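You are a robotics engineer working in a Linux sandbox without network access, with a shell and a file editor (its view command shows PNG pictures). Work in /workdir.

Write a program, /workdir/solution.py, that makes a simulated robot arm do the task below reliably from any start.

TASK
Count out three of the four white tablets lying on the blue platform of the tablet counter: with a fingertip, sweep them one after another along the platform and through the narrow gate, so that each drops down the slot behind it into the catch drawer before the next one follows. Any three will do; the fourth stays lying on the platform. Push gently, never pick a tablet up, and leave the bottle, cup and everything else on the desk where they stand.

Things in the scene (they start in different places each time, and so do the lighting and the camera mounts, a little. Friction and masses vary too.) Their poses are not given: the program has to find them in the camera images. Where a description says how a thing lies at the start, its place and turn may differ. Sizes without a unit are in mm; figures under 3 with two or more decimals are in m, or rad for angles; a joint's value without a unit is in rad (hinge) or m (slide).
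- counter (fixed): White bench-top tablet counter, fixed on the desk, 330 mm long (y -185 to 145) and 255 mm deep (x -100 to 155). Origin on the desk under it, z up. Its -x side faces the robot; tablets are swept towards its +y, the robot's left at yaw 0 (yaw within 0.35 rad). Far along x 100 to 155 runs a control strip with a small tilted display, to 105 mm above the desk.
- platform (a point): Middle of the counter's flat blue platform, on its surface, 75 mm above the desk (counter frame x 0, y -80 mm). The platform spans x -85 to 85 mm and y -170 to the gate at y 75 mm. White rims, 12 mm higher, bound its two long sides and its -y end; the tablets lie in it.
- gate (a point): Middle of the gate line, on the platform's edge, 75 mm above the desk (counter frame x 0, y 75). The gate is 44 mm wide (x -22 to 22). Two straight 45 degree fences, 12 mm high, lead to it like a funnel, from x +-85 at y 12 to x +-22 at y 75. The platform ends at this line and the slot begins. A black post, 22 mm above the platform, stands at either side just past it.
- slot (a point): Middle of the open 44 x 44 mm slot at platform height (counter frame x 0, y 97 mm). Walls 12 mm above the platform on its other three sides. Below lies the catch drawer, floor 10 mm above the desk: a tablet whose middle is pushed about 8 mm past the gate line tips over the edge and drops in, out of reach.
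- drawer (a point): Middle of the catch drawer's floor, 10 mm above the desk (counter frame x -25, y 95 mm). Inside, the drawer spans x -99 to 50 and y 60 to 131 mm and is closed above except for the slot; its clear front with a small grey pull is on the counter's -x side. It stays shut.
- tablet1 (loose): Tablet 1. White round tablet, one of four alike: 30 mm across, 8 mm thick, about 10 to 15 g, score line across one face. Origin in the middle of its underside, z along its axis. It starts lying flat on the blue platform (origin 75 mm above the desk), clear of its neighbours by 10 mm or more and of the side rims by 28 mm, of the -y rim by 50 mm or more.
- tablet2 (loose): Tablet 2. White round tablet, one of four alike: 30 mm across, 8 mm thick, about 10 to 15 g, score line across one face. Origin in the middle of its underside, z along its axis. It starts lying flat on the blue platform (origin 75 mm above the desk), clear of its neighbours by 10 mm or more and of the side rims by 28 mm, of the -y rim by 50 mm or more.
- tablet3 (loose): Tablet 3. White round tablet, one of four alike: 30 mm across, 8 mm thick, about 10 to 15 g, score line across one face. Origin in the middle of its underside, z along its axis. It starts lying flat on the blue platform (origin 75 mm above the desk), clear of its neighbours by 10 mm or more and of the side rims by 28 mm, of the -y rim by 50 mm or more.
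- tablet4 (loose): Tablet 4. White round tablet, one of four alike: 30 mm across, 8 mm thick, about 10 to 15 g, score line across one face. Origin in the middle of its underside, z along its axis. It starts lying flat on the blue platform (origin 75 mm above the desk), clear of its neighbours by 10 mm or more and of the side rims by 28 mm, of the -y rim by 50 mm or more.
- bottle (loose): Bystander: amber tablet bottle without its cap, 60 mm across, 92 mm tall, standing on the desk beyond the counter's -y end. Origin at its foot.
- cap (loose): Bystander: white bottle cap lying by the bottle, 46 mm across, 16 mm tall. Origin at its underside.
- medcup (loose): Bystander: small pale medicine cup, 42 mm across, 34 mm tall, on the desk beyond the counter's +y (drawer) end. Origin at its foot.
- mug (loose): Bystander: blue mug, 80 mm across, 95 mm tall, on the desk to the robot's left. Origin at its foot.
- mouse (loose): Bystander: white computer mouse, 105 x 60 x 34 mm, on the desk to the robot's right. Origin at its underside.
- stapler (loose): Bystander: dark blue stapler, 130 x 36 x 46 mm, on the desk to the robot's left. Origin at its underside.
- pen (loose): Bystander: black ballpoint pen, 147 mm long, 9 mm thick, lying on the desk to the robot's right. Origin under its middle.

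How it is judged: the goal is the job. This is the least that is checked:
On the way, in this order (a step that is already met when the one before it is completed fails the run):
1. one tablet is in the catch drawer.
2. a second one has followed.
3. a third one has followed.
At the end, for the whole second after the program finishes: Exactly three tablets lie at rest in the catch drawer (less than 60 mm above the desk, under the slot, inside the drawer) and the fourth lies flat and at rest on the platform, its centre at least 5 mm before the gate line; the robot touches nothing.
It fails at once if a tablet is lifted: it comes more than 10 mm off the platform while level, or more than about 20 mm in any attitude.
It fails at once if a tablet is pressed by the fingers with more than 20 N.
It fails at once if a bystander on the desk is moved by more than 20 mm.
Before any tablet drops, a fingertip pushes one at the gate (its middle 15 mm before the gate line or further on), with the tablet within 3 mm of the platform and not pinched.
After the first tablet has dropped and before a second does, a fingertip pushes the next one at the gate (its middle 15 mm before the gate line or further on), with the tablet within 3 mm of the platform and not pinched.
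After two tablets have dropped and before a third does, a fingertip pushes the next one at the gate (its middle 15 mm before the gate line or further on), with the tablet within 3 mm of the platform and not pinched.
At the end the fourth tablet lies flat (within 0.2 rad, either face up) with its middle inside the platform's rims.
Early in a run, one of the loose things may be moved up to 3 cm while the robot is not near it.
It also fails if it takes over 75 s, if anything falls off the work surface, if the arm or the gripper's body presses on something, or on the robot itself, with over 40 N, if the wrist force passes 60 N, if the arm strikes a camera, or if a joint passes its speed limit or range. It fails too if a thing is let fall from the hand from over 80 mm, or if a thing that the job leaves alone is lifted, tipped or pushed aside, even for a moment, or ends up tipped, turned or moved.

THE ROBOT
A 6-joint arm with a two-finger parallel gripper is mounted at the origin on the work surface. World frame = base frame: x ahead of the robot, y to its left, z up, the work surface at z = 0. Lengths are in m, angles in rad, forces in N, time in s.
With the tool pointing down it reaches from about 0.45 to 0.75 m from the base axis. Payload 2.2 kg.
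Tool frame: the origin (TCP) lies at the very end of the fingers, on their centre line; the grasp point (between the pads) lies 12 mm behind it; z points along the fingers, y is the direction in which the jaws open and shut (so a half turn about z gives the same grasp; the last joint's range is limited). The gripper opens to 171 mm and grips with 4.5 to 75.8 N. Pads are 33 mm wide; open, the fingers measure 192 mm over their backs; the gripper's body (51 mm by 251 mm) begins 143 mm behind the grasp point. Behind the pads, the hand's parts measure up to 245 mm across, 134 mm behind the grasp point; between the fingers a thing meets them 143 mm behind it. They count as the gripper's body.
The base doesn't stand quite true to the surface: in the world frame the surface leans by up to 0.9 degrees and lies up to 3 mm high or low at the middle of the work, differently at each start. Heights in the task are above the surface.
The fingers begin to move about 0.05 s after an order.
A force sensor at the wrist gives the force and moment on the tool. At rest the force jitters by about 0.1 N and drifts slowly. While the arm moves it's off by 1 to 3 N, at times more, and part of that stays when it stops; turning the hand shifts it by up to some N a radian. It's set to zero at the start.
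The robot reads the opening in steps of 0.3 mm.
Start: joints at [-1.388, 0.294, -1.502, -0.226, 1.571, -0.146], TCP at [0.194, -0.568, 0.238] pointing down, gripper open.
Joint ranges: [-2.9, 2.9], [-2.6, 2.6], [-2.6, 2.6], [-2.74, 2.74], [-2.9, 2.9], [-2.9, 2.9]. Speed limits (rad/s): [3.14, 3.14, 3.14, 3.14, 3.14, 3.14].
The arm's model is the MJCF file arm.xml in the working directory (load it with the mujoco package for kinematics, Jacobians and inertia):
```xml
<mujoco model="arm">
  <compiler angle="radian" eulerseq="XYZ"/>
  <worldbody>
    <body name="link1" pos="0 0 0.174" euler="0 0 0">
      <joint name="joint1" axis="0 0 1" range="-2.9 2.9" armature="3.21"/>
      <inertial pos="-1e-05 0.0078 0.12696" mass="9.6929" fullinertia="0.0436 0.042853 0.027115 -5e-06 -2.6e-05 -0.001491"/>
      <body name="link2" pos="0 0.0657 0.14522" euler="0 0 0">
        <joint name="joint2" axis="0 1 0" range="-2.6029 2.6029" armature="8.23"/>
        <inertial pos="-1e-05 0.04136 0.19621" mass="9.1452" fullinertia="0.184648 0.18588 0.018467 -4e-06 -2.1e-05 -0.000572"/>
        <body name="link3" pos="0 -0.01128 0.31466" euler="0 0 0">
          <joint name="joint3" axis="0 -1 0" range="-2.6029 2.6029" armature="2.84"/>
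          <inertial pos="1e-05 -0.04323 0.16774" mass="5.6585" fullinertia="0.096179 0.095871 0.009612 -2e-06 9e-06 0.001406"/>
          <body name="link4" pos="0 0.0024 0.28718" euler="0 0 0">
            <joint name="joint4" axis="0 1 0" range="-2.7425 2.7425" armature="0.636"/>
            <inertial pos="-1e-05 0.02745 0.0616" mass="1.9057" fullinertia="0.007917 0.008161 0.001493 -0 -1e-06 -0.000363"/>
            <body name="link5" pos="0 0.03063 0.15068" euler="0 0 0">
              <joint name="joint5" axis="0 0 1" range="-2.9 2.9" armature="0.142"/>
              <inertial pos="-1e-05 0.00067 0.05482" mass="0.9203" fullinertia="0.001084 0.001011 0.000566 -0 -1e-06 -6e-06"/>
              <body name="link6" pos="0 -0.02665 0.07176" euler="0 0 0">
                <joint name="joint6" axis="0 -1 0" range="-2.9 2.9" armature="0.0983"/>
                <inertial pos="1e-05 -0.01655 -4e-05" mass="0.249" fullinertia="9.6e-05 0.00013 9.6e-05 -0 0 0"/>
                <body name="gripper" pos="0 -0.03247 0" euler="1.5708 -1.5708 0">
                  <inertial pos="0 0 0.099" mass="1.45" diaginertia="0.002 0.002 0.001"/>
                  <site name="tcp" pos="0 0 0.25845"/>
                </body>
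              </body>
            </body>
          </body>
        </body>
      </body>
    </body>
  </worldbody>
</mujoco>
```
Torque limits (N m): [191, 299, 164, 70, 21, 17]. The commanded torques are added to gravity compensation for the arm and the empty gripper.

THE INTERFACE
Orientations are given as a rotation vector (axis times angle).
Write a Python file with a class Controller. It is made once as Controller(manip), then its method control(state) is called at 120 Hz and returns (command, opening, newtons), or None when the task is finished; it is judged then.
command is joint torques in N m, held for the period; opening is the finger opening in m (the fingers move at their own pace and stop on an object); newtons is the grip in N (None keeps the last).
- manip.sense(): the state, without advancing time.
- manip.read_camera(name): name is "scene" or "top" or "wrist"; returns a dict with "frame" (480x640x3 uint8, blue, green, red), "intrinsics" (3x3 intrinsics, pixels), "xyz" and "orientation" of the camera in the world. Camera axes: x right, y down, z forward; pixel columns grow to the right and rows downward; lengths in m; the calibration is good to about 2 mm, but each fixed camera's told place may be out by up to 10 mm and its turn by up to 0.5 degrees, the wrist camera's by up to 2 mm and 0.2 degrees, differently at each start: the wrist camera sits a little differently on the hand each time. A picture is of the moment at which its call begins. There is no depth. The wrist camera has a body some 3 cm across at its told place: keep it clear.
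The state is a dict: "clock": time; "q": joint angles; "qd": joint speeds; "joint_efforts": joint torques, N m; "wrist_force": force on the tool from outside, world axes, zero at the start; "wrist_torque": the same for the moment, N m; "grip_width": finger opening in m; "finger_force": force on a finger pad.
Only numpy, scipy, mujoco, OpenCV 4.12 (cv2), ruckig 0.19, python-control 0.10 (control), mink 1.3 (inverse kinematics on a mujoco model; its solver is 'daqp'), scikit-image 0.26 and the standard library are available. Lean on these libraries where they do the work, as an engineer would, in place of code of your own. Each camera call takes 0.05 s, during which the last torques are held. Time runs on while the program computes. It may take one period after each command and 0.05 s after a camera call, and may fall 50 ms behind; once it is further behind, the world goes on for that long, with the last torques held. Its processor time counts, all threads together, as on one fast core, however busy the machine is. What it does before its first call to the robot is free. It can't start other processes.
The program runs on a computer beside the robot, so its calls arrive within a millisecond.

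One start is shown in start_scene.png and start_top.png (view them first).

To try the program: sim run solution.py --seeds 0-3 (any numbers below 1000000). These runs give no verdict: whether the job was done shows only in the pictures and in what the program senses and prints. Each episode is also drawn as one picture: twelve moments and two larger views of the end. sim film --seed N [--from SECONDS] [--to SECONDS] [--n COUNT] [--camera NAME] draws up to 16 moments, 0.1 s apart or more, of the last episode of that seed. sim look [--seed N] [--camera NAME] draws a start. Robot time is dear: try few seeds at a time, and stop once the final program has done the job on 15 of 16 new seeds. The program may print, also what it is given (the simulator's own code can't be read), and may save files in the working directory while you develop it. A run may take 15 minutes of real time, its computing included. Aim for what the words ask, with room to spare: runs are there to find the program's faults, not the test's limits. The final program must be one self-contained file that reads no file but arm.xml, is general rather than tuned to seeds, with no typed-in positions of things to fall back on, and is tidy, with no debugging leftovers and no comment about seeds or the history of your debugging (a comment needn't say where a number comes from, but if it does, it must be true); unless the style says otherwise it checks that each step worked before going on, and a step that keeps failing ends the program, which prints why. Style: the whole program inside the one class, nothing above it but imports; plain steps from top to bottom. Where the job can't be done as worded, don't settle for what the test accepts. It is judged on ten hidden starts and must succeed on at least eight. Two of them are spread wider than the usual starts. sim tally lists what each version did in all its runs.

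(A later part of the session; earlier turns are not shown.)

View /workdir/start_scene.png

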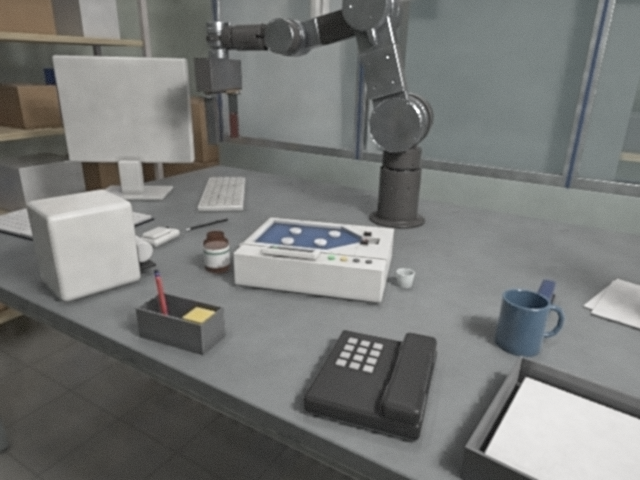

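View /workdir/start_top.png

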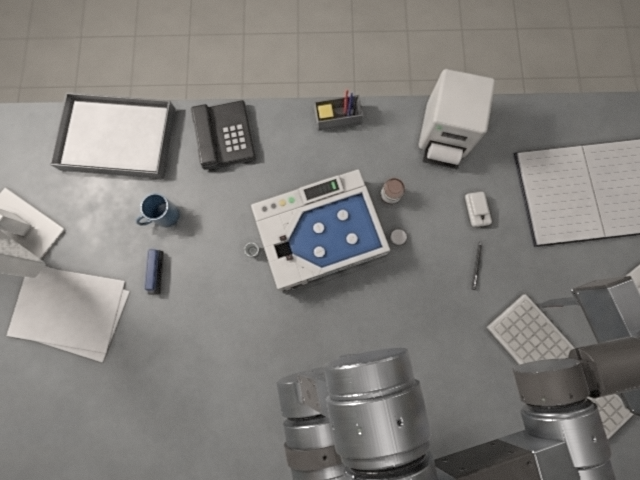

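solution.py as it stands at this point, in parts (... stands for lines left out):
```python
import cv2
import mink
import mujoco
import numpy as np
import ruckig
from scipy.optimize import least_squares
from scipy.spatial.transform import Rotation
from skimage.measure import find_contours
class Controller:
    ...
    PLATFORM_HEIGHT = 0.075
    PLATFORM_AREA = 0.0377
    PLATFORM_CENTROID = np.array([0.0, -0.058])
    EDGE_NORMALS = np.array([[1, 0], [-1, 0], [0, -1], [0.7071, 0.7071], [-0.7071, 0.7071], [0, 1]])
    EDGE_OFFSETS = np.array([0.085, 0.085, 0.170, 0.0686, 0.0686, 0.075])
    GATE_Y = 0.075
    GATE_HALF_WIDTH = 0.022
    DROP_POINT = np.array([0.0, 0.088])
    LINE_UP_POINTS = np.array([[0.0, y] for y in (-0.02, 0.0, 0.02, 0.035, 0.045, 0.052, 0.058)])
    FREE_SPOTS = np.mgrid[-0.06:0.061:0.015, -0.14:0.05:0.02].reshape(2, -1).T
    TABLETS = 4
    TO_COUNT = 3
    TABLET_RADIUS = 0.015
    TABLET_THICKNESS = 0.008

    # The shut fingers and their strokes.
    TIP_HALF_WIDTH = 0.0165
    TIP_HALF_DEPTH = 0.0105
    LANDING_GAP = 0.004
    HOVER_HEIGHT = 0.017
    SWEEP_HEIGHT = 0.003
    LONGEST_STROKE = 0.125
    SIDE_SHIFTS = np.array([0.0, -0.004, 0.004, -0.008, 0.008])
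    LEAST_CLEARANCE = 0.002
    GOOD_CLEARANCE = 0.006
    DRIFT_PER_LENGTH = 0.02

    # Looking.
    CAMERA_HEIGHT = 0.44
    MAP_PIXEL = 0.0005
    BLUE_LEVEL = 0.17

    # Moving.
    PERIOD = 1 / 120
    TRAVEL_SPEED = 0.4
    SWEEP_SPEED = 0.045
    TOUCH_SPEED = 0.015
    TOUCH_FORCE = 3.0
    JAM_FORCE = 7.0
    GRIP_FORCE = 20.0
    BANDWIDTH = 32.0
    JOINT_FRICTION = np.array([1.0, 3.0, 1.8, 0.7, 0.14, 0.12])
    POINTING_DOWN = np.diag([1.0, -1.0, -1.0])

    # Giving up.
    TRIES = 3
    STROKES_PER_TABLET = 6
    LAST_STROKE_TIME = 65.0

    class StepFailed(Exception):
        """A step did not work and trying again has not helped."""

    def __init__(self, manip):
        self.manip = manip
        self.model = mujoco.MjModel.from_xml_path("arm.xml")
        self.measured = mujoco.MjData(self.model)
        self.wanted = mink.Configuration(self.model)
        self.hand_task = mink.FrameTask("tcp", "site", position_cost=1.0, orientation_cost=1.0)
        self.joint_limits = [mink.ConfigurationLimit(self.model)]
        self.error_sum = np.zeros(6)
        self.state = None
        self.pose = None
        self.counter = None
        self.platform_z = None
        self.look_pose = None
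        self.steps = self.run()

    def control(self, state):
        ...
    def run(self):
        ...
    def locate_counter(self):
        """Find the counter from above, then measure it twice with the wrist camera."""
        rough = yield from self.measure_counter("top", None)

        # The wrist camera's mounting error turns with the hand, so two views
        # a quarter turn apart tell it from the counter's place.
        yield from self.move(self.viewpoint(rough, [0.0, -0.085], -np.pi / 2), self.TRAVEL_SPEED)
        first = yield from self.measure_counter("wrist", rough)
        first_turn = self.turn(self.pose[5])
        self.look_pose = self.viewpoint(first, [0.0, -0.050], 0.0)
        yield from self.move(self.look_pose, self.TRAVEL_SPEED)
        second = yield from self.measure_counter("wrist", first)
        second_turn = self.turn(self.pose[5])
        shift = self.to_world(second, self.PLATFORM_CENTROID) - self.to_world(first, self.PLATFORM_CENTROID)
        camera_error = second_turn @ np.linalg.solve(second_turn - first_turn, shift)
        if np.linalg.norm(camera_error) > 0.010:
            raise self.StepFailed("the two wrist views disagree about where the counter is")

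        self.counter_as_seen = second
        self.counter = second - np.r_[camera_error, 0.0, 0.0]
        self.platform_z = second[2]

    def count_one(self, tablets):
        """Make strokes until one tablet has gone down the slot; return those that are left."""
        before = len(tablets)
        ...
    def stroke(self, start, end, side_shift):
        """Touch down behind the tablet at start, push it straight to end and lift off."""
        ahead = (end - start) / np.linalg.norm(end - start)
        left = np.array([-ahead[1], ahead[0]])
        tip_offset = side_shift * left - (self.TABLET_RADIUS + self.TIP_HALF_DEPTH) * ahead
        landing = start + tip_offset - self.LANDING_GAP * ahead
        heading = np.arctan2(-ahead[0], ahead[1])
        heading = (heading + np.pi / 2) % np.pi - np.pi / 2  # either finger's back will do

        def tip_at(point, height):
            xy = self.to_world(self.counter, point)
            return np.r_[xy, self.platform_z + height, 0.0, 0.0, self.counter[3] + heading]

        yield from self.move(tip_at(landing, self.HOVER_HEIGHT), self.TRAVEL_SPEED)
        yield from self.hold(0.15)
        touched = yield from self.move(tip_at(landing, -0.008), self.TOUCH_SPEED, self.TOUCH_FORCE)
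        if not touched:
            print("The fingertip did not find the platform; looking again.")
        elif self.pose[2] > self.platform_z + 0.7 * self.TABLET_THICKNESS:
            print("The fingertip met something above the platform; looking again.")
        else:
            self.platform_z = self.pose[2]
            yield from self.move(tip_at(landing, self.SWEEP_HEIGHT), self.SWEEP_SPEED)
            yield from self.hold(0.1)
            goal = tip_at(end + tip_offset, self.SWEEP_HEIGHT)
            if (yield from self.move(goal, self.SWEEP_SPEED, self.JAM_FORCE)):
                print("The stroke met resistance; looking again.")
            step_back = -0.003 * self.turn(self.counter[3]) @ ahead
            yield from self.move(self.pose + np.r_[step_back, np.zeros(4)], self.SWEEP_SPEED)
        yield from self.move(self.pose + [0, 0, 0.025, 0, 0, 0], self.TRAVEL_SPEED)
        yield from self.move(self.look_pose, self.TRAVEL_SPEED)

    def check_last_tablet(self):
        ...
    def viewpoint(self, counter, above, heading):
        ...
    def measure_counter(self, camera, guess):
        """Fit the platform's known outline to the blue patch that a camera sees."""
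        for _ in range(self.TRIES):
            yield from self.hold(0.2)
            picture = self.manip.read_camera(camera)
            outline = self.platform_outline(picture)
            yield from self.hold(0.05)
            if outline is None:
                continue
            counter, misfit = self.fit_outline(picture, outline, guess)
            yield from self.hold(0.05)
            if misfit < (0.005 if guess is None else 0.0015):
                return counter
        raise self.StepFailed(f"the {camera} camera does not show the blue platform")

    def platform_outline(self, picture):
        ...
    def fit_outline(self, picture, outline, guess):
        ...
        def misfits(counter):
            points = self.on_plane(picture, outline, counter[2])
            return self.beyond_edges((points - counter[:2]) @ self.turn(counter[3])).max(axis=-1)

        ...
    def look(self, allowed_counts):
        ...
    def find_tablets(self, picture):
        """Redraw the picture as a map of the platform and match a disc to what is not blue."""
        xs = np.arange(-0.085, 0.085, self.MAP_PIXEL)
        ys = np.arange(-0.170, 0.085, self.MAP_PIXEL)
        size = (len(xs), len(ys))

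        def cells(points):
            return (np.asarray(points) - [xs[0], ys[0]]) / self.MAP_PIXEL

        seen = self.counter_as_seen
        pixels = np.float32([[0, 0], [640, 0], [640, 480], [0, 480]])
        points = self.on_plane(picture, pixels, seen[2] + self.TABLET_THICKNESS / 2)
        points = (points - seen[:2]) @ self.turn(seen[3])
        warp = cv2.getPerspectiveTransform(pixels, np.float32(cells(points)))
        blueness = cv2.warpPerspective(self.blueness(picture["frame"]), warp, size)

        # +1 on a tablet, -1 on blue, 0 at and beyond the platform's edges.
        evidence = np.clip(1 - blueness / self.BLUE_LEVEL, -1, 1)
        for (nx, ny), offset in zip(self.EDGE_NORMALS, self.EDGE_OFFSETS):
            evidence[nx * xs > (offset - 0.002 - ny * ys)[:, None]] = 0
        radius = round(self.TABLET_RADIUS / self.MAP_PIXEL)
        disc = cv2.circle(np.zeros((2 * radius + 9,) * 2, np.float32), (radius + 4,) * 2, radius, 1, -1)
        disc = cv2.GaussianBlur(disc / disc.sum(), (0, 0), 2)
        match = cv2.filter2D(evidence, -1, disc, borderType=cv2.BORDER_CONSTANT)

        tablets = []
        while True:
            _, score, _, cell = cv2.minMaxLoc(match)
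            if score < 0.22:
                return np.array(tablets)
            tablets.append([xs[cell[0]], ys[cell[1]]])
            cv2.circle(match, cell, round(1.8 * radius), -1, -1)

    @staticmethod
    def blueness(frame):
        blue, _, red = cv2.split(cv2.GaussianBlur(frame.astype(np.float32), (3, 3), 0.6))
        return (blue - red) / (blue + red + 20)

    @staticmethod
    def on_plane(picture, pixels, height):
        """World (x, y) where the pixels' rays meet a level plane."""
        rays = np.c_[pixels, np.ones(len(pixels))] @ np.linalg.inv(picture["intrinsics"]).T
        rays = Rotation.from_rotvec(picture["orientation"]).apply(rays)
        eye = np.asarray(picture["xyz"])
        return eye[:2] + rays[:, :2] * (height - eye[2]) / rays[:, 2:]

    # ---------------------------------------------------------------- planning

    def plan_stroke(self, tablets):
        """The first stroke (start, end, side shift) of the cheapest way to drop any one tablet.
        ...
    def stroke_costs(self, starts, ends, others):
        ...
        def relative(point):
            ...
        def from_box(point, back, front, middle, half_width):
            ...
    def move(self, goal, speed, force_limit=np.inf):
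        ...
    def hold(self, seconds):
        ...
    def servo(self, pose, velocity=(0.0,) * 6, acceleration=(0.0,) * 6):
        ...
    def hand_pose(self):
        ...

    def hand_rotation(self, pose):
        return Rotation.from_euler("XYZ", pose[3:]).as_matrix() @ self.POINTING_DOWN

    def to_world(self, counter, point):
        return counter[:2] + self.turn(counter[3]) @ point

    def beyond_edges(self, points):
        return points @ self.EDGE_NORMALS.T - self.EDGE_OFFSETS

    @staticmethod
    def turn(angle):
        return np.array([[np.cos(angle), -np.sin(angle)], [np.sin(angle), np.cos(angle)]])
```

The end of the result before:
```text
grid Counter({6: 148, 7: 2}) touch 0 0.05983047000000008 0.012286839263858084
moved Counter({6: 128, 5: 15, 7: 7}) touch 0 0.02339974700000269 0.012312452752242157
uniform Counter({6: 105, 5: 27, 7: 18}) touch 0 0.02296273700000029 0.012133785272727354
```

```bash
cd /workdir; cat solution.py dev/wrap.py > dev/dbg.py; time sim run dev/dbg.py --seeds 1
```

```text
seed 1: ran (2.35 s)
  peaks (forces smoothed over 0.04 s; joint_speed as a share of its limit): {'wrist_N': 3.0, 'joint_speed': 0.04}
  printed:
    fit [0.4518 0.1074 0.075  0.3095] 6.38
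    fit [0.4507 0.1072 0.075  0.3307] 6.47
    fit [0.4507 0.1076 0.075  0.3156] 6.67
    Stopped: the top camera does not show the blue platform
    dev/rec_2173377.pkl
seed 1 drawn, picture: /workdir/pics/film_2_1.png
1 run

real	0m3.234s
user	0m0.016s
sys	0m0.008s
```

```bash
cd /workdir; cat > dev/v.py <<'E'
import sys,pickle,numpy as np,cv2
sys.path.insert(0,'.')
from solution import Controller
c=Controller(None)
r=pickle.load(open('dev/rec_2173377.pkl','rb')); p=r['pics'][0][2]
o=c.platform_outline(p); b=c.blueness(p['frame'])
im=cv2.resize(p['frame'][170:310,220:380],None,fx=5,fy=5,interpolation=cv2.INTER_NEAREST)
for x,y in o: cv2.circle(im,(int((x-219.5)*5),int((y-169.5)*5)),2,(0,0,255),-1)
bb=cv2.resize(np.clip(b[170:310,220:380]*500+50,0,255).astype(np.uint8),None,fx=5,fy=5,interpolation=cv2.INTER_NEAREST)
cv2.imwrite('dev/m.png',np.hstack([im,cv2.cvtColor(bb,8)]))
w=c.on_plane(p,o,.075); print(w.mean(0),cv2.minAreaRect(w.astype(np.float32)),cv2.contourArea(w.astype(np.float32)))
E
python dev/v.py
```

View /workdir/dev/m.png

```text
[0.46767638 0.05172409] ((0.465536504983902, 0.06391830742359161), (0.1582377701997757, 0.23808541893959045), 17.702713012695312) 0.0327957404473137
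```

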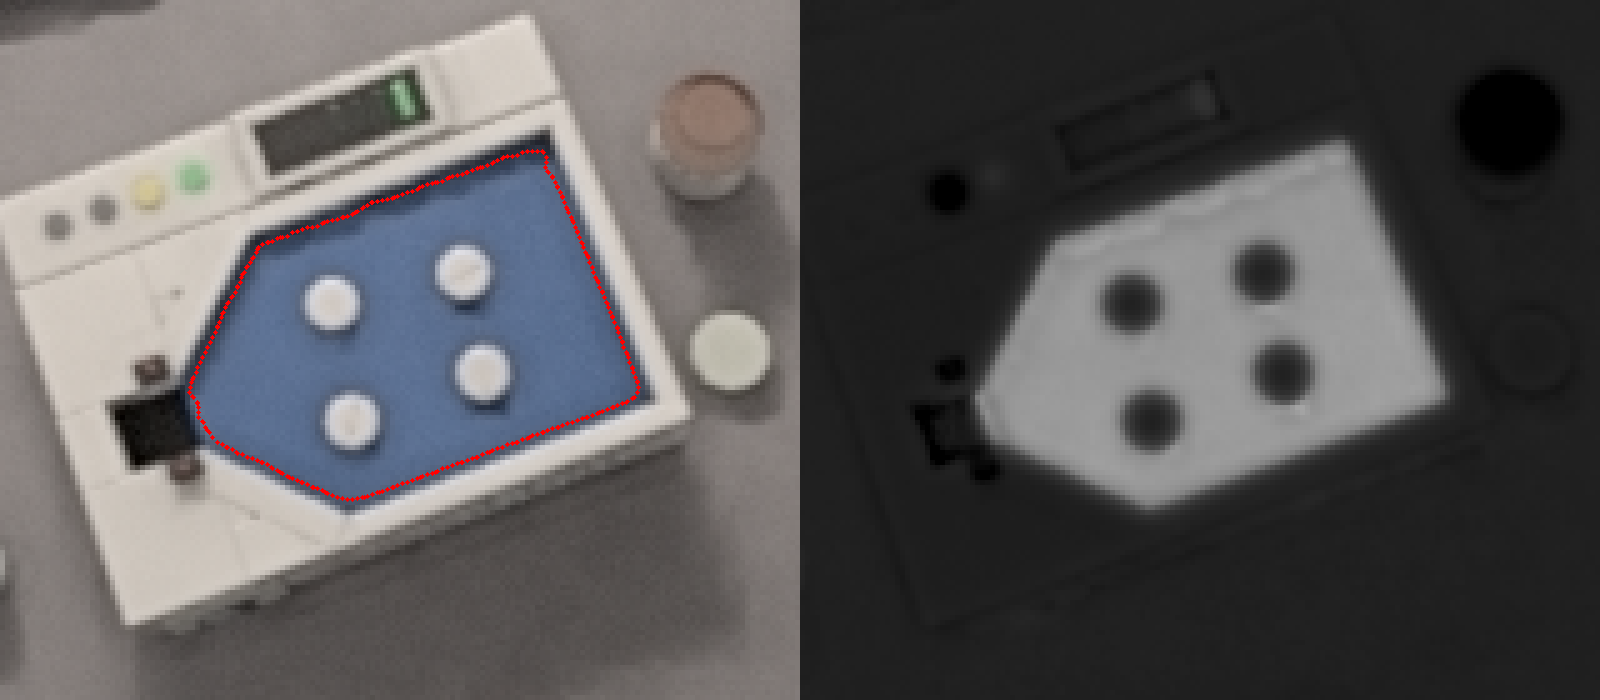

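```bash
cd /workdir; python - <<'E'
s=open('solution.py').read()
a=s.index("    def blueness"); b=s.index("    @staticmethod\n    def on_plane")
s=s[:a]+'''    def blueness(frame):
        """Each pixel's colour on a scale from the picture's own white (0) to its blue (1)."""
        blue, _, red = cv2.split(cv2.GaussianBlur(frame.astype(np.float32), (3, 3), 0.6))
        brightness = blue + red + 20
        tint = (blue - red) / brightness
        some_tints, some_brightness = tint[::4, ::4], brightness[::4, ::4]
        white = np.median(some_tints[some_brightness >= np.percentile(some_brightness, 95)])
        blues = some_tints[some_tints > white + 0.12]
        return (tint - white) / (np.median(blues) - white if blues.size else 1)

'''+s[b:]
s=s.replace("BLUE_LEVEL = 0.17","BLUE_LEVEL = 0.45")
s=s.replace("misfit < (0.005 if","misfit < (0.007 if")
open('solution.py','w').write(s)
E
cat > dev/v.py <<'E'
import sys,pickle,numpy as np,cv2,time
sys.path.insert(0,'.')
from solution import Controller
c=Controller(None)
r=pickle.load(open('dev/rec_2173377.pkl','rb')); p=r['pics'][0][2]
for i in range(10,34):
    p['frame']=cv2.imread(f'dev/top_{i}.png'); t=time.process_time()
    o=c.platform_outline(p); t1=time.process_time(); f=c.fit_outline(p,o,None); print(i,np.round(f[0],3),round(f[1]*1e3,1),round(t1-t,3),round(time.process_time()-t1,3))
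E
python dev/v.py;  cat solution.py dev/wrap.py > dev/dbg.py; time sim run dev/dbg.py --seeds 1
```

```text
10 [ 0.565  0.014  0.075 -0.327] 0.9 0.008 0.006
11 [ 0.481 -0.103  0.075 -0.363] 1.5 0.004 0.005
12 [ 0.552  0.029  0.075 -0.276] 1.3 0.004 0.004
13 [ 0.592 -0.032  0.075 -0.2  ] 0.9 0.004 0.005
14 [ 0.519 -0.026  0.075  0.189] 0.5 0.004 0.005
15 [ 0.517  0.087  0.075 -0.374] 1.3 0.004 0.005
16 [ 0.472  0.015  0.075 -0.253] 1.8 0.004 0.005
17 [ 0.442 -0.133  0.075 -0.16 ] 0.5 0.004 0.004
18 [ 0.593  0.051  0.075 -0.357] 0.8 0.004 0.005
19 [ 0.553 -0.016  0.075 -0.356] 1.6 0.004 0.005
20 [ 0.531 -0.098  0.075 -0.032] 1.7 0.004 0.004
21 [ 0.49   0.135  0.075 -0.32 ] 0.6 0.004 0.006
22 [ 0.531 -0.077  0.075 -0.007] 0.8 0.004 0.003
23 [ 0.49  -0.006  0.075 -0.34 ] 1.9 0.004 0.004
24 [ 0.504 -0.101  0.075 -0.069] 1.4 0.004 0.004
25 [ 0.568  0.023  0.075 -0.101] 1.3 0.004 0.004
26 [ 0.552 -0.053  0.075  0.083] 1.9 0.004 0.004
27 [ 0.528 -0.135  0.075 -0.194] 2.4 0.004 0.005
28 [ 0.553 -0.059  0.075 -0.384] 2.2 0.004 0.005
29 [ 0.478 -0.067  0.075 -0.183] 0.7 0.004 0.005
30 [ 0.472 -0.103  0.075  0.022] 0.8 0.004 0.004
31 [ 0.479 -0.073  0.075  0.054] 2.8 0.004 0.003
32 [ 0.493  0.092  0.075 -0.146] 0.6 0.004 0.005
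33 [ 0.511 -0.08   0.075 -0.241] 1.4 0.004 0.005
seed 1: ran (47.18 s)
  peaks (forces smoothed over 0.04 s; joint_speed as a share of its limit): {'wrist_N': 13.42, 'joint_speed': 0.64}
  printed:
    fit [0.4504 0.1081 0.075  0.315 ] 2.43
    fit [0.4601 0.0975 0.0727 0.3108] 0.32
    fit [0.4566 0.096  0.073  0.316 ] 0.42
    camerr [-2.3  0.9  0.   0. ]
     t=4.9 see [[-34.5, -5.5], [-34.0, -84.5], [24.0, -94.0], [33.0, -18.0]]
     stroke [-34.5  -5.5] [ 0. 40.] 0.0 z 75.5  | F 0.8 exy 0.6 ez 0.5 | F 1.2 exy 0.4 ez 0.4
     t=11.1 see [[1.0, 41.0], [33.0, -18.0], [-34.0, -84.5], [24.0, -94.0]]
     stroke [ 1. 41.] [ 0. 88.] 0.0 z 75.0  | F 0.4 exy 0.3 ez 0.3 | F 1.2 exy 0.3 ez 0.3
     t=17.3 see [[-34.0, -84.5], [24.0, -94.0], [33.0, -18.0]]
    1 counted at 17.3 s
     stroke [ 33. -18.] [ 0. 35.] 0.0 z 74.2  | F 0.9 exy 0.3 ez 0.3 | F 1.6 exy 0.4 ez 0.3
     t=23.4 see [[0.0, 35.0], [-34.0, -84.5], [24.0, -94.0]]
     stroke [ 0. 35.] [ 0. 88.] 0.0 z 74.9  | F 1.0 exy 0.2 ez 0.2 | F 1.3 exy 0.3 ez 0.3
     t=29.6 see [[-34.0, -84.5], [24.0, -94.0]]
    2 counted at 29.6 s
     stroke [-34.  -84.5] [ 0. 20.] 0.0 z 75.1  | F 0.6 exy 0.4 ez 0.4 | F 1.1 exy 0.3 ez 0.3
     t=37.1 see [[0.0, 21.5], [24.0, -94.0]]
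     stroke [ 0.  21.5] [ 0. 88.] 0.0 z 74.9  | F 0.6 exy 0.3 ez 0.3 | F 1.1 exy 0.3 ez 0.3
     t=43.6 see [[24.0, -94.0]]
    3 counted at 43.6 s
     t=45.8 see [[24.0, -94.0]]
    Done: three tablets went down the slot and one lies on the platform.
    dev/rec_2173909.pkl
seed 1 drawn, picture: /workdir/pics/film_3_1.png
1 run

real	0m25.242s
user	0m0.012s
sys	0m0.016s
```

View /workdir/pics/film_3_1.png

```bash
cd /workdir; cat > dev/a.py <<'E'
import sys,pickle,numpy as np,cv2
sys.path.insert(0,'.')
from solution import Controller
c=Controller(None)
r=pickle.load(open(sys.argv[1],'rb')); L=np.array(r['log'])
np.set_printoptions(precision=2,suppress=True,linewidth=200)
print('cpu mean',L[:,16].mean(),'max',np.sort(L[:,16])[-8:]*1e3,'gaps',np.sort(np.diff(L[:,0]))[-20:],'finger',L[:,17].max())
a,b,_=r['ev'][0]
for x in L[b-12:b+40:2]: print(round(x[0],3),x[[3,9]]*1e3,x[13:16],x[17])
W=[p for p in r['pics'] if p[0]=='wrist']
ims=[]
for n,t,p in [W[1],W[3],W[5],W[-1]]:
    im=p['frame'].copy(); o=c.platform_outline(p)
    for x,y in o: cv2.circle(im,(round(x),round(y)),1,(0,0,255),-1)
    ims.append(im)
cv2.imwrite('dev/m.png',np.vstack([np.hstack(ims[:2]),np.hstack(ims[2:])]))
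E
python dev/a.py dev/rec_2173909.pkl; sim film --seed 1 --from 13.2 --to 16.2 --n 12 --camera wrist
```

View /workdir/dev/m.png

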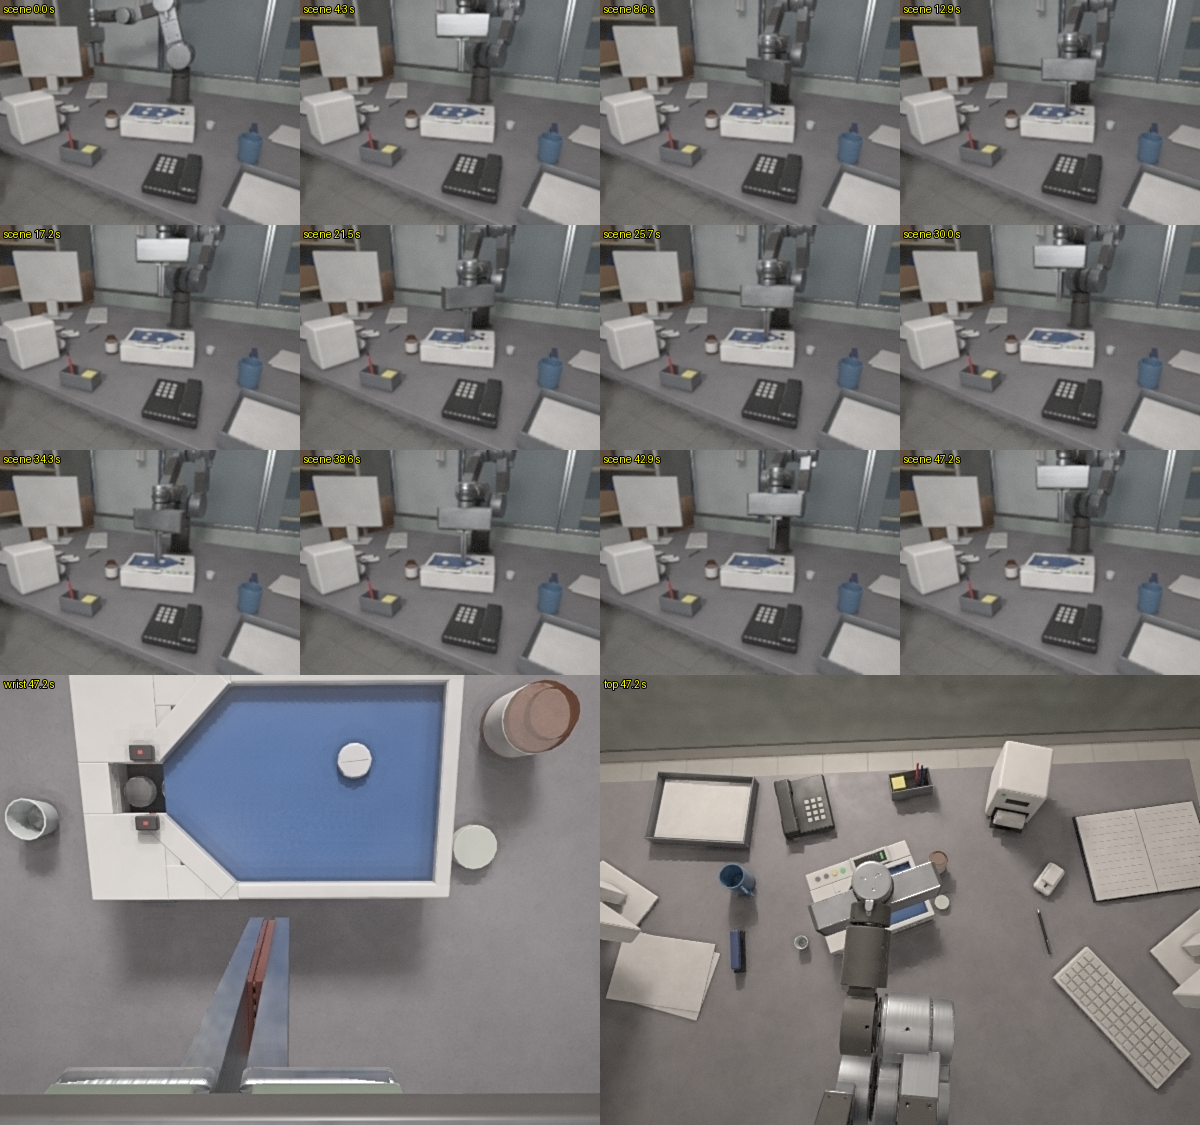

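```text
cpu mean 9.404806098010351e-05 max [13.29 14.82 15.24 15.85 16.06 17.23 18.39 19.07] gaps [0.01 0.01 0.01 0.01 0.01 0.01 0.01 0.01 0.06 0.06 0.06 0.06 0.06 0.06 0.06 0.06 0.06 0.06 0.06 0.06] finger 13.19106011535041
7.167 [76.97 76.98] [0.23 0.71 0.38] 0.0
7.183 [76.72 76.72] [0.04 0.56 0.22] 0.0
7.2 [76.47 76.44] [0.09 0.55 0.28] 0.0
7.217 [76.22 76.18] [0.24 0.68 0.27] 0.0
7.233 [75.97 75.92] [0.21 0.38 0.15] 0.0
7.25 [75.72 75.68] [0.13 0.49 0.25] 0.0
7.267 [75.48 75.48] [-4.35  0.75  8.9 ] 5.021854788010387
7.283 [75.48 75.43] [-15.97   1.64  25.84] 13.19106011535041
7.3 [75.49 75.52] [-5.75  0.66  7.29] 3.1282915444899118
7.317 [75.52 75.54] [-2.61  0.78  4.3 ] 1.6410174171596736
7.333 [75.6  75.53] [-2.13  0.91  4.36] 2.1427033879444934
7.35 [75.73 75.59] [0.06 0.67 0.51] 0.27570876554818824
7.367 [75.93 75.73] [ 0.21  0.21 -0.12] 0.0
7.383 [76.19 75.96] [-0.06 -0.06 -0.32] 0.0
7.4 [76.5  76.33] [-0.1   0.16 -0.23] 0.0
7.417 [76.82 76.79] [-0.15  0.6   0.01] 0.0
7.433 [77.16 77.29] [0.2  0.87 0.61] 0.0
7.45 [77.48 77.77] [0.49 0.79 1.09] 0.0
7.467 [77.78 78.15] [0.65 0.39 1.36] 0.0
7.483 [78.04 78.4 ] [0.55 0.4  1.22] 0.0
7.5 [78.24 78.51] [0.42 0.41 1.22] 0.0
7.517 [78.37 78.51] [0.14 0.53 0.97] 0.0
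7.533 [78.44 78.42] [0.1  0.67 0.46] 0.0
7.55 [78.47 78.29] [-0.02  0.62  0.23] 0.0
7.567 [78.48 78.18] [-0.13  0.57 -0.05] 0.0
7.583 [78.48 78.12] [-0.05  0.47 -0.05] 0.0
picture: /workdir/pics/part_0_1.png
```

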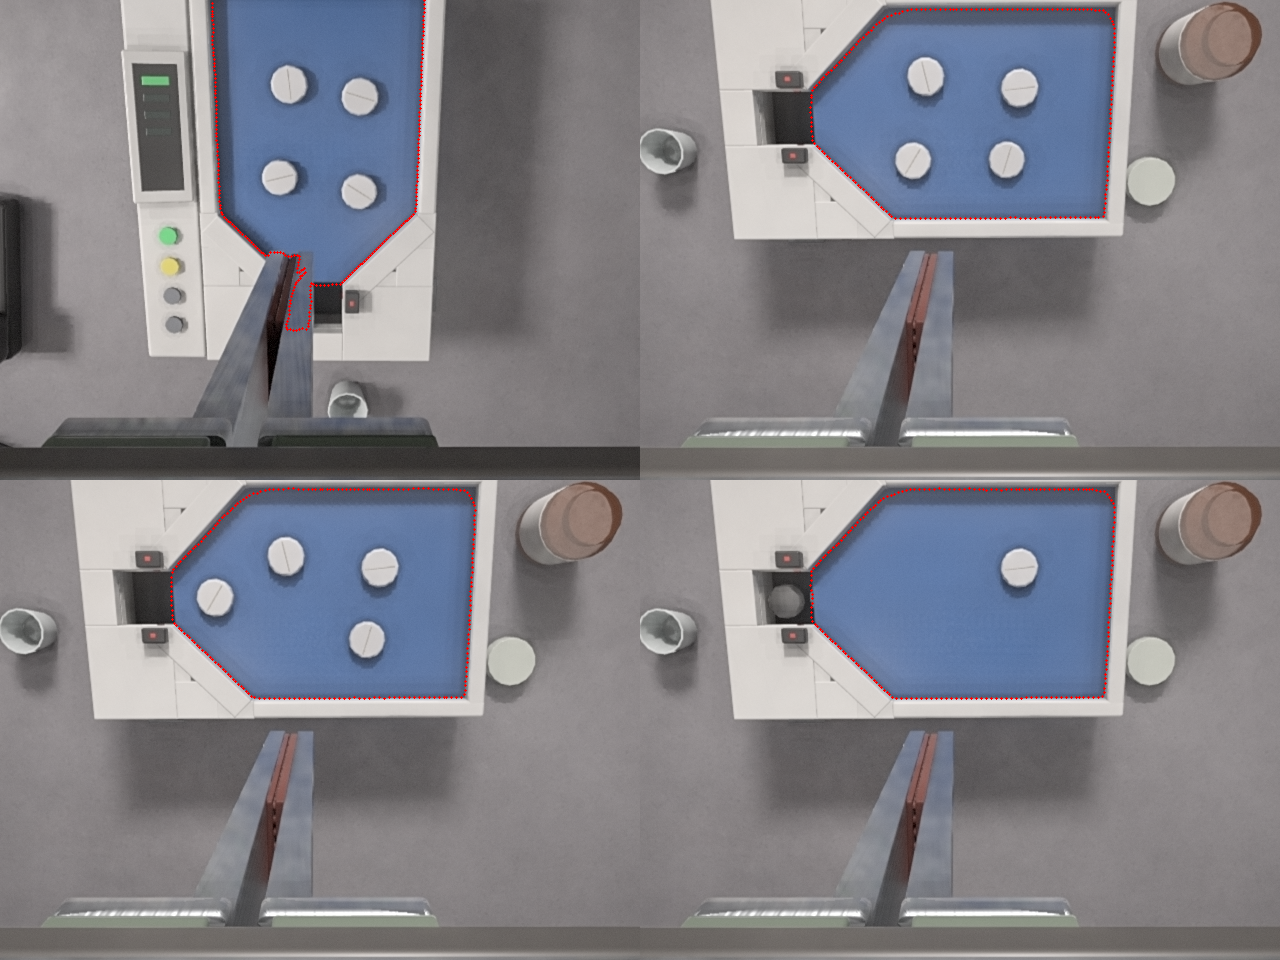

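View /workdir/pics/part_0_1.png

```bash
cd /workdir; python -c "
import pickle,numpy as np
np.set_printoptions(precision=3,suppress=True,linewidth=200)
r=pickle.load(open('dev/rec_2173909.pkl','rb')); L=np.array(r['log'])
for k in (1,3,7):
  a,b,_=r['ev'][k]; print(L[a:b:2,17])
"
```

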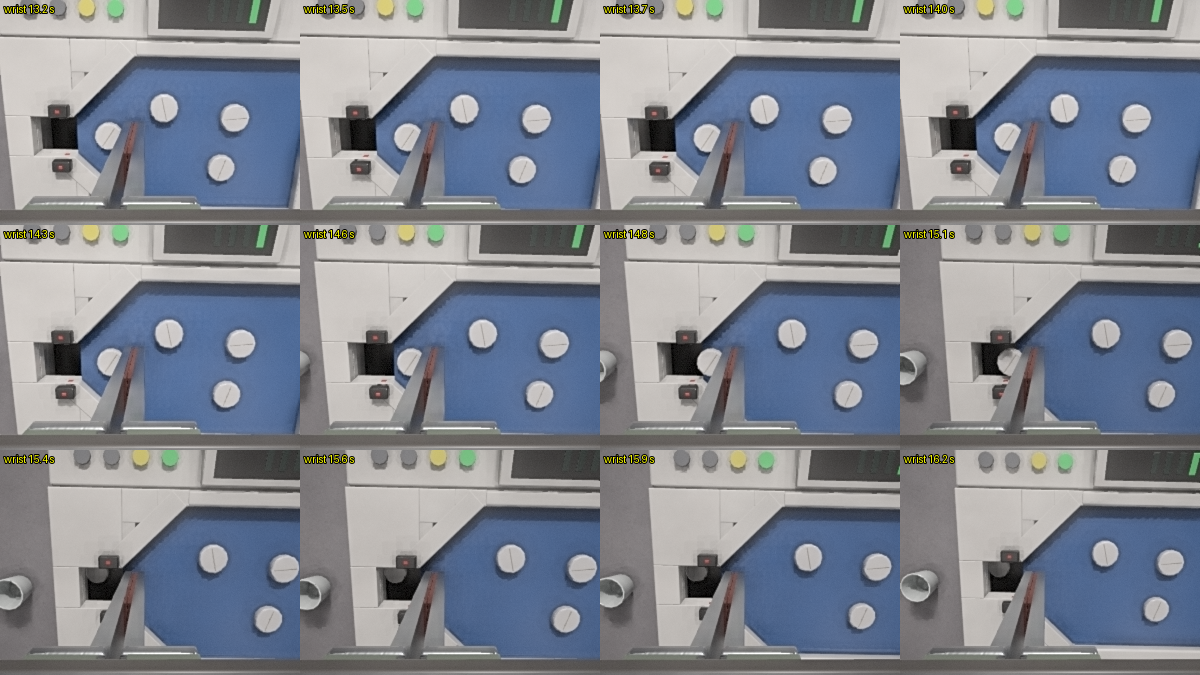

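```text
[0.    0.    0.    0.    0.    0.    0.    0.    0.    0.    0.    0.    0.019 0.023 0.015 0.014 0.01  0.009 0.009 0.01  0.011 0.014 0.015 0.015 0.015 0.015 0.009 0.01  0.009 0.009 0.009 0.014 0.015
 0.015 0.015 0.015 0.009 0.009 0.009 0.009 0.01  0.014 0.015 0.015 0.014 0.012 0.009 0.009 0.009 0.009 0.009 0.009 0.009 0.01  0.009 0.009 0.009 0.009 0.01  0.009 0.009 0.009 0.01  0.009 0.009 0.009
 0.01  0.011 0.01  0.009 0.009 0.009 0.009 0.011 0.012 0.012 0.01  0.01  0.009 0.009 0.009 0.01  0.01  0.01  0.009 0.008 0.009 0.008 0.008 0.008 0.008 0.003]
[0.    0.    0.    0.    0.    0.    0.    0.    0.    0.    0.    0.    0.028 0.017 0.012 0.013 0.013 0.012 0.009 0.01  0.01  0.01  0.011 0.015 0.014 0.014 0.014 0.015 0.01  0.009 0.01  0.009 0.009
 0.014 0.016 0.015 0.015 0.015 0.012 0.01  0.01  0.009 0.009 0.011 0.015 0.015 0.015 0.014 0.015 0.013 0.009 0.009 0.01  0.01  0.011 0.012 0.013 0.014 0.013 0.011 0.012 0.013 0.009 0.005 0.    0.
 0.    0.    0.    0.    0.    0.    0.    0.    0.    0.    0.    0.    0.    0.   ]
[0.    0.    0.    0.    0.    0.    0.    0.    0.    0.    0.    0.    0.103 0.045 0.027 0.021 0.018 0.017 0.011 0.013 0.013 0.013 0.014 0.022 0.02  0.019 0.019 0.02  0.015 0.013 0.012 0.013 0.013
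 0.019 0.02  0.019 0.019 0.02  0.017 0.012 0.013 0.012 0.013 0.018 0.02  0.02  0.02  0.019 0.017 0.013 0.012 0.012 0.013 0.016 0.02  0.02  0.02  0.019 0.016 0.014 0.014 0.014 0.015 0.016 0.017 0.019
 0.019 0.023 0.021 0.016 0.012 0.    0.    0.    0.    0.    0.    0.    0.    0.    0.    0.    0.    0.    0.    0.    0.    0.   ]
```

```bash
cd /workdir; python - <<'E'
s=open('solution.py').read()
def rep(a,b):
    global s
    assert s.count(a)==1,a
    s=s.replace(a,b)
rep("HOVER_HEIGHT = 0.017","HOVER_HEIGHT = 0.013")
rep("TOUCH_SPEED = 0.015","TOUCH_SPEED = 0.008")
rep("TOUCH_FORCE = 3.0","TOUCH_FORCE = 2.5")
rep("LAST_STROKE_TIME = 65.0","LAST_STROKE_TIME = 64.0")
rep("tip_at(landing, -0.008)","tip_at(landing, -0.010)")
rep("        self.platform_z = second[2]\n","        self.platform_z = max(second[2], self.PLATFORM_HEIGHT)  # errs high until the first touch\n")
rep("[0.0, -0.050], 0.0)","[0.010, -0.050], 0.0)")
rep("[0.0, -0.085], -np.pi","[0.0, -0.090], -np.pi")
rep("warp, size)","warp, size,\n                                       borderValue=self.BLUE_LEVEL)")
rep("        self.counter = None\n","        self.counter = None\n        self.counter_as_seen = None\n")
rep("        self.counter_as_seen = second\n","        # Pictures from the look pose are read with the pose as seen; the hand uses the corrected one.\n        self.counter_as_seen = second\n")
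rep("""            return self.beyond_edges((points - counter[:2]) @ self.turn(counter[3])).max(axis=-1)
""","""            return (self.to_counter(counter, points) @ self.EDGE_NORMALS.T - self.EDGE_OFFSETS).max(axis=1)
""")
rep("""    def beyond_edges(self, points):
        return points @ self.EDGE_NORMALS.T - self.EDGE_OFFSETS
""","""    def to_counter(self, counter, points):
        return (points - counter[:2]) @ self.turn(counter[3])
""")
rep("points = (points - seen[:2]) @ self.turn(seen[3])","points = self.to_counter(seen, points)")
open('solution.py','w').write(s)
E
cat solution.py dev/wrap.py > dev/dbg.py; sim run dev/dbg.py --seeds 15-18
```

```text
seed 15: ran (49.64 s)
  peaks (forces smoothed over 0.04 s; joint_speed as a share of its limit): {'wrist_N': 6.07, 'joint_speed': 0.58}
  printed:
    fit [ 0.5051  0.0985  0.075  -0.3158] 1.22
    fit [ 0.5058  0.0938  0.0752 -0.3162] 0.22
    fit [ 0.5033  0.0967  0.0755 -0.3132] 0.22
    camerr [0.3 2.6 0.  0. ]
     t=4.8 see [[31.0, 9.0], [28.5, -99.5], [-29.0, -15.5], [-29.5, -81.5]]
     stroke [31.  9.] [ 0. 45.] 0.0 z 73.6  | F 1.2 exy 0.4 ez 0.4 | F 1.7 exy 0.4 ez 0.4
     t=11.7 see [[-0.5, 45.0], [28.5, -99.5], [-29.0, -15.5], [-29.5, -81.5]]
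     stroke [-0.5 45. ] [ 0. 88.] 0.0 z 74.0  | F 2.4 exy 0.2 ez 0.2 | F 1.7 exy 0.4 ez 0.4
     t=18.2 see [[28.5, -99.5], [-29.5, -81.5], [-29.0, -15.5]]
    1 counted at 18.2 s
     stroke [-29.  -15.5] [ 0. 35.] 0.0 z 73.4  | F 0.7 exy 0.5 ez 0.5 | F 1.3 exy 0.4 ez 0.3
     t=24.9 see [[0.0, 35.5], [28.5, -99.5], [-29.5, -81.5]]
     stroke [ 0.  35.5] [ 0. 88.] 0.0 z 73.9  | F 0.4 exy 0.3 ez 0.3 | F 1.5 exy 0.4 ez 0.4
     t=31.6 see [[28.5, -99.5], [-29.5, -81.5]]
    2 counted at 31.6 s
     stroke [-29.5 -81.5] [ 0. 20.] 0.0 z 72.6  | F 0.9 exy 0.5 ez 0.5 | F 1.2 exy 0.4 ez 0.4
     t=39.2 see [[0.0, 20.5], [28.5, -99.5]]
     stroke [ 0.  20.5] [ 0. 88.] 0.0 z 73.7  | F 1.6 exy 0.4 ez 0.4 | F 1.5 exy 0.4 ez 0.4
     t=46.1 see [[28.5, -99.5]]
    3 counted at 46.1 s
     t=48.3 see [[28.5, -99.5]]
    Done: three tablets went down the slot and one lies on the platform.
    dev/rec_2174921.pkl
seed 16: ran (50.3 s)
  peaks (forces smoothed over 0.04 s; joint_speed as a share of its limit): {'wrist_N': 7.52, 'joint_speed': 0.59}
  printed:
    fit [ 0.4809  0.0135  0.075  -0.1038] 1.09
    fit [ 0.4867  0.0214  0.0805 -0.1029] 0.53
    fit [ 0.4849  0.0209  0.0806 -0.1036] 0.35
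    camerr [-1.2  0.6  0.   0. ]
     t=4.6 see [[21.5, 4.0], [-28.0, -19.5], [35.0, -101.0], [-38.0, -87.5]]
     stroke [21.5  4. ] [ 0. 45.] 0.0 z 77.6  | F 0.8 exy 0.3 ez 0.3 | F 1.3 exy 0.3 ez 0.3
     t=11.6 see [[0.0, 44.5], [35.0, -101.0], [-28.0, -19.5], [-38.5, -87.5]]
     stroke [ 0.  44.5] [ 0. 88.] 0.0 z 77.4  | F 0.5 exy 0.3 ez 0.3 | F 1.4 exy 0.4 ez 0.5
     t=18.3 see [[35.0, -101.0], [-28.0, -19.5], [-38.5, -87.5]]
    1 counted at 18.3 s
     stroke [-28.  -19.5] [ 0. 35.] 0.0 z 77.9  | F 0.6 exy 0.5 ez 0.5 | F 1.3 exy 0.3 ez 0.3
     t=25.0 see [[0.0, 35.0], [35.0, -101.0], [-38.5, -87.5]]
     stroke [ 0. 35.] [ 0. 88.] 0.0 z 77.5  | F 2.5 exy 0.3 ez 0.3 | F 1.2 exy 0.4 ez 0.4
     t=31.8 see [[35.0, -101.0], [-38.5, -87.5]]
    2 counted at 31.8 s
     stroke [-38.5 -87.5] [0. 0.] 0.0 z 78.4  | F 0.9 exy 0.5 ez 0.5 | F 1.1 exy 0.4 ez 0.4
     t=39.1 see [[0.0, 0.0], [35.0, -101.0]]
     stroke [0. 0.] [ 0. 88.] 0.0 z 77.7  | F 1.9 exy 0.3 ez 0.3 | F 1.4 exy 0.3 ez 0.4
     t=46.8 see [[35.0, -101.0]]
    3 counted at 46.8 s
     t=49.0 see [[35.0, -101.0]]
    Done: three tablets went down the slot and one lies on the platform.
    dev/rec_2174926.pkl
seed 17: ran (50.09 s)
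  peaks (forces smoothed over 0.04 s; joint_speed as a share of its limit): {'wrist_N': 6.67, 'joint_speed': 0.63}
  printed:
    fit [ 0.4403 -0.1165  0.075  -0.1021] 2.2
    fit [ 0.4492 -0.1263  0.0765 -0.0939] 0.16
    fit [ 0.4505 -0.1247  0.0772 -0.0954] 0.17
    camerr [1.4 0.2 0.  0. ]
     t=4.3 see [[32.5, -90.0], [-40.0, -80.5], [36.0, -20.0], [-37.5, -9.0]]
     stroke [-37.5  -9. ] [ 0. 40.] 0.0 z 74.2  | F 0.7 exy 0.4 ez 0.5 | F 1.3 exy 0.3 ez 0.4
     t=11.3 see [[32.5, -90.0], [0.0, 40.0], [-40.0, -80.5], [36.0, -20.0]]
     stroke [ 0. 40.] [ 0. 88.] 0.0 z 74.8  | F 0.6 exy 0.3 ez 0.3 | F 1.1 exy 0.3 ez 0.3
     t=18.0 see [[32.5, -90.0], [36.0, -20.0], [-40.0, -80.5]]
    1 counted at 18.0 s
     stroke [ 36. -20.] [ 0. 35.] 0.0 z 74.3  | F 0.8 exy 0.3 ez 0.3 | F 1.8 exy 0.4 ez 0.3
     t=24.9 see [[0.5, 35.0], [32.5, -90.0], [-40.0, -80.5]]
     stroke [ 0.5 35. ] [ 0. 88.] 0.0 z 74.8  | F 1.1 exy 0.3 ez 0.4 | F 1.2 exy 0.3 ez 0.3
     t=31.7 see [[32.5, -90.0], [-40.0, -80.5]]
    2 counted at 31.7 s
     stroke [-40.  -80.5] [ 0. 20.] 0.0 z 73.3  | F 0.9 exy 0.3 ez 0.4 | F 1.0 exy 0.3 ez 0.2
     t=39.6 see [[32.5, -90.0], [0.0, 20.0]]
     stroke [ 0. 20.] [ 0. 88.] 0.0 z 74.6  | F 1.5 exy 0.3 ez 0.4 | F 1.3 exy 0.4 ez 0.3
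     t=46.5 see [[32.5, -90.0]]
    3 counted at 46.5 s
     t=48.7 see [[32.5, -90.0]]
    Done: three tablets went down the slot and one lies on the platform.
    dev/rec_2174935.pkl
seed 18: ran (50.08 s, 0.15 s of it while the program computed)
  peaks (forces smoothed over 0.04 s; joint_speed as a share of its limit): {'wrist_N': 6.68, 'joint_speed': 0.58}
  printed:
    fit [ 0.5739  0.0668  0.075  -0.295 ] 1.56
    fit [ 0.5706  0.062   0.0814 -0.2943] 0.23
    fit [ 0.5694  0.0615  0.081  -0.294 ] 0.17
    camerr [-0.9  0.3  0.   0. ]
     t=4.7 see [[36.0, -88.5], [-22.5, -83.0], [30.0, -16.5], [-21.0, -3.5]]
     stroke [-21.   -3.5] [ 0. 40.] 0.0 z 78.1  | F 1.2 exy 0.4 ez 0.5 | F 1.8 exy 0.4 ez 0.4
     t=11.6 see [[0.0, 40.0], [-22.5, -83.0], [36.0, -88.5], [30.0, -16.5]]
     stroke [ 0. 40.] [ 0. 88.] 0.0 z 78.7  | F 1.3 exy 0.4 ez 0.4 | F 1.7 exy 0.4 ez 0.4
     t=18.2 see [[36.0, -88.5], [-22.5, -83.0], [30.0, -16.5]]
    1 counted at 18.2 s
     stroke [ 30.  -16.5] [ 0. 35.] 0.0 z 78.9  | F 2.2 exy 0.6 ez 0.6 | F 1.8 exy 0.4 ez 0.4
     t=25.1 see [[0.0, 35.0], [36.0, -88.5], [-22.5, -83.0]]
     stroke [ 0. 35.] [ 0. 88.] 0.0 z 78.7  | F 1.8 exy 0.5 ez 0.5 | F 2.0 exy 0.4 ez 0.5
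     t=31.9 see [[-22.5, -83.0], [36.0, -88.5]]
    2 counted at 31.9 s
     stroke [-22.5 -83. ] [ 0. 20.] 0.0 z 77.6  | F 1.8 exy 0.4 ez 0.5 | F 1.8 exy 0.4 ez 0.5
     t=39.6 see [[0.0, 20.0], [36.0, -88.5]]
     stroke [ 0. 20.] [ 0. 88.] 0.0 z 78.6  | F 1.3 exy 0.5 ez 0.4 | F 1.9 exy 0.5 ez 0.5
     t=46.5 see [[36.0, -88.5]]
    3 counted at 46.5 s
     t=48.7 see [[36.0, -88.5]]
    Done: three tablets went down the slot and one lies on the platform.
    dev/rec_2174924.pkl
seed 15 drawn, picture: /workdir/pics/film_7_15.png
seed 16 drawn, picture: /workdir/pics/film_7_16.png
seed 17 drawn, picture: /workdir/pics/film_7_17.png
seed 18 drawn, picture: /workdir/pics/film_7_18.png
4 run
```

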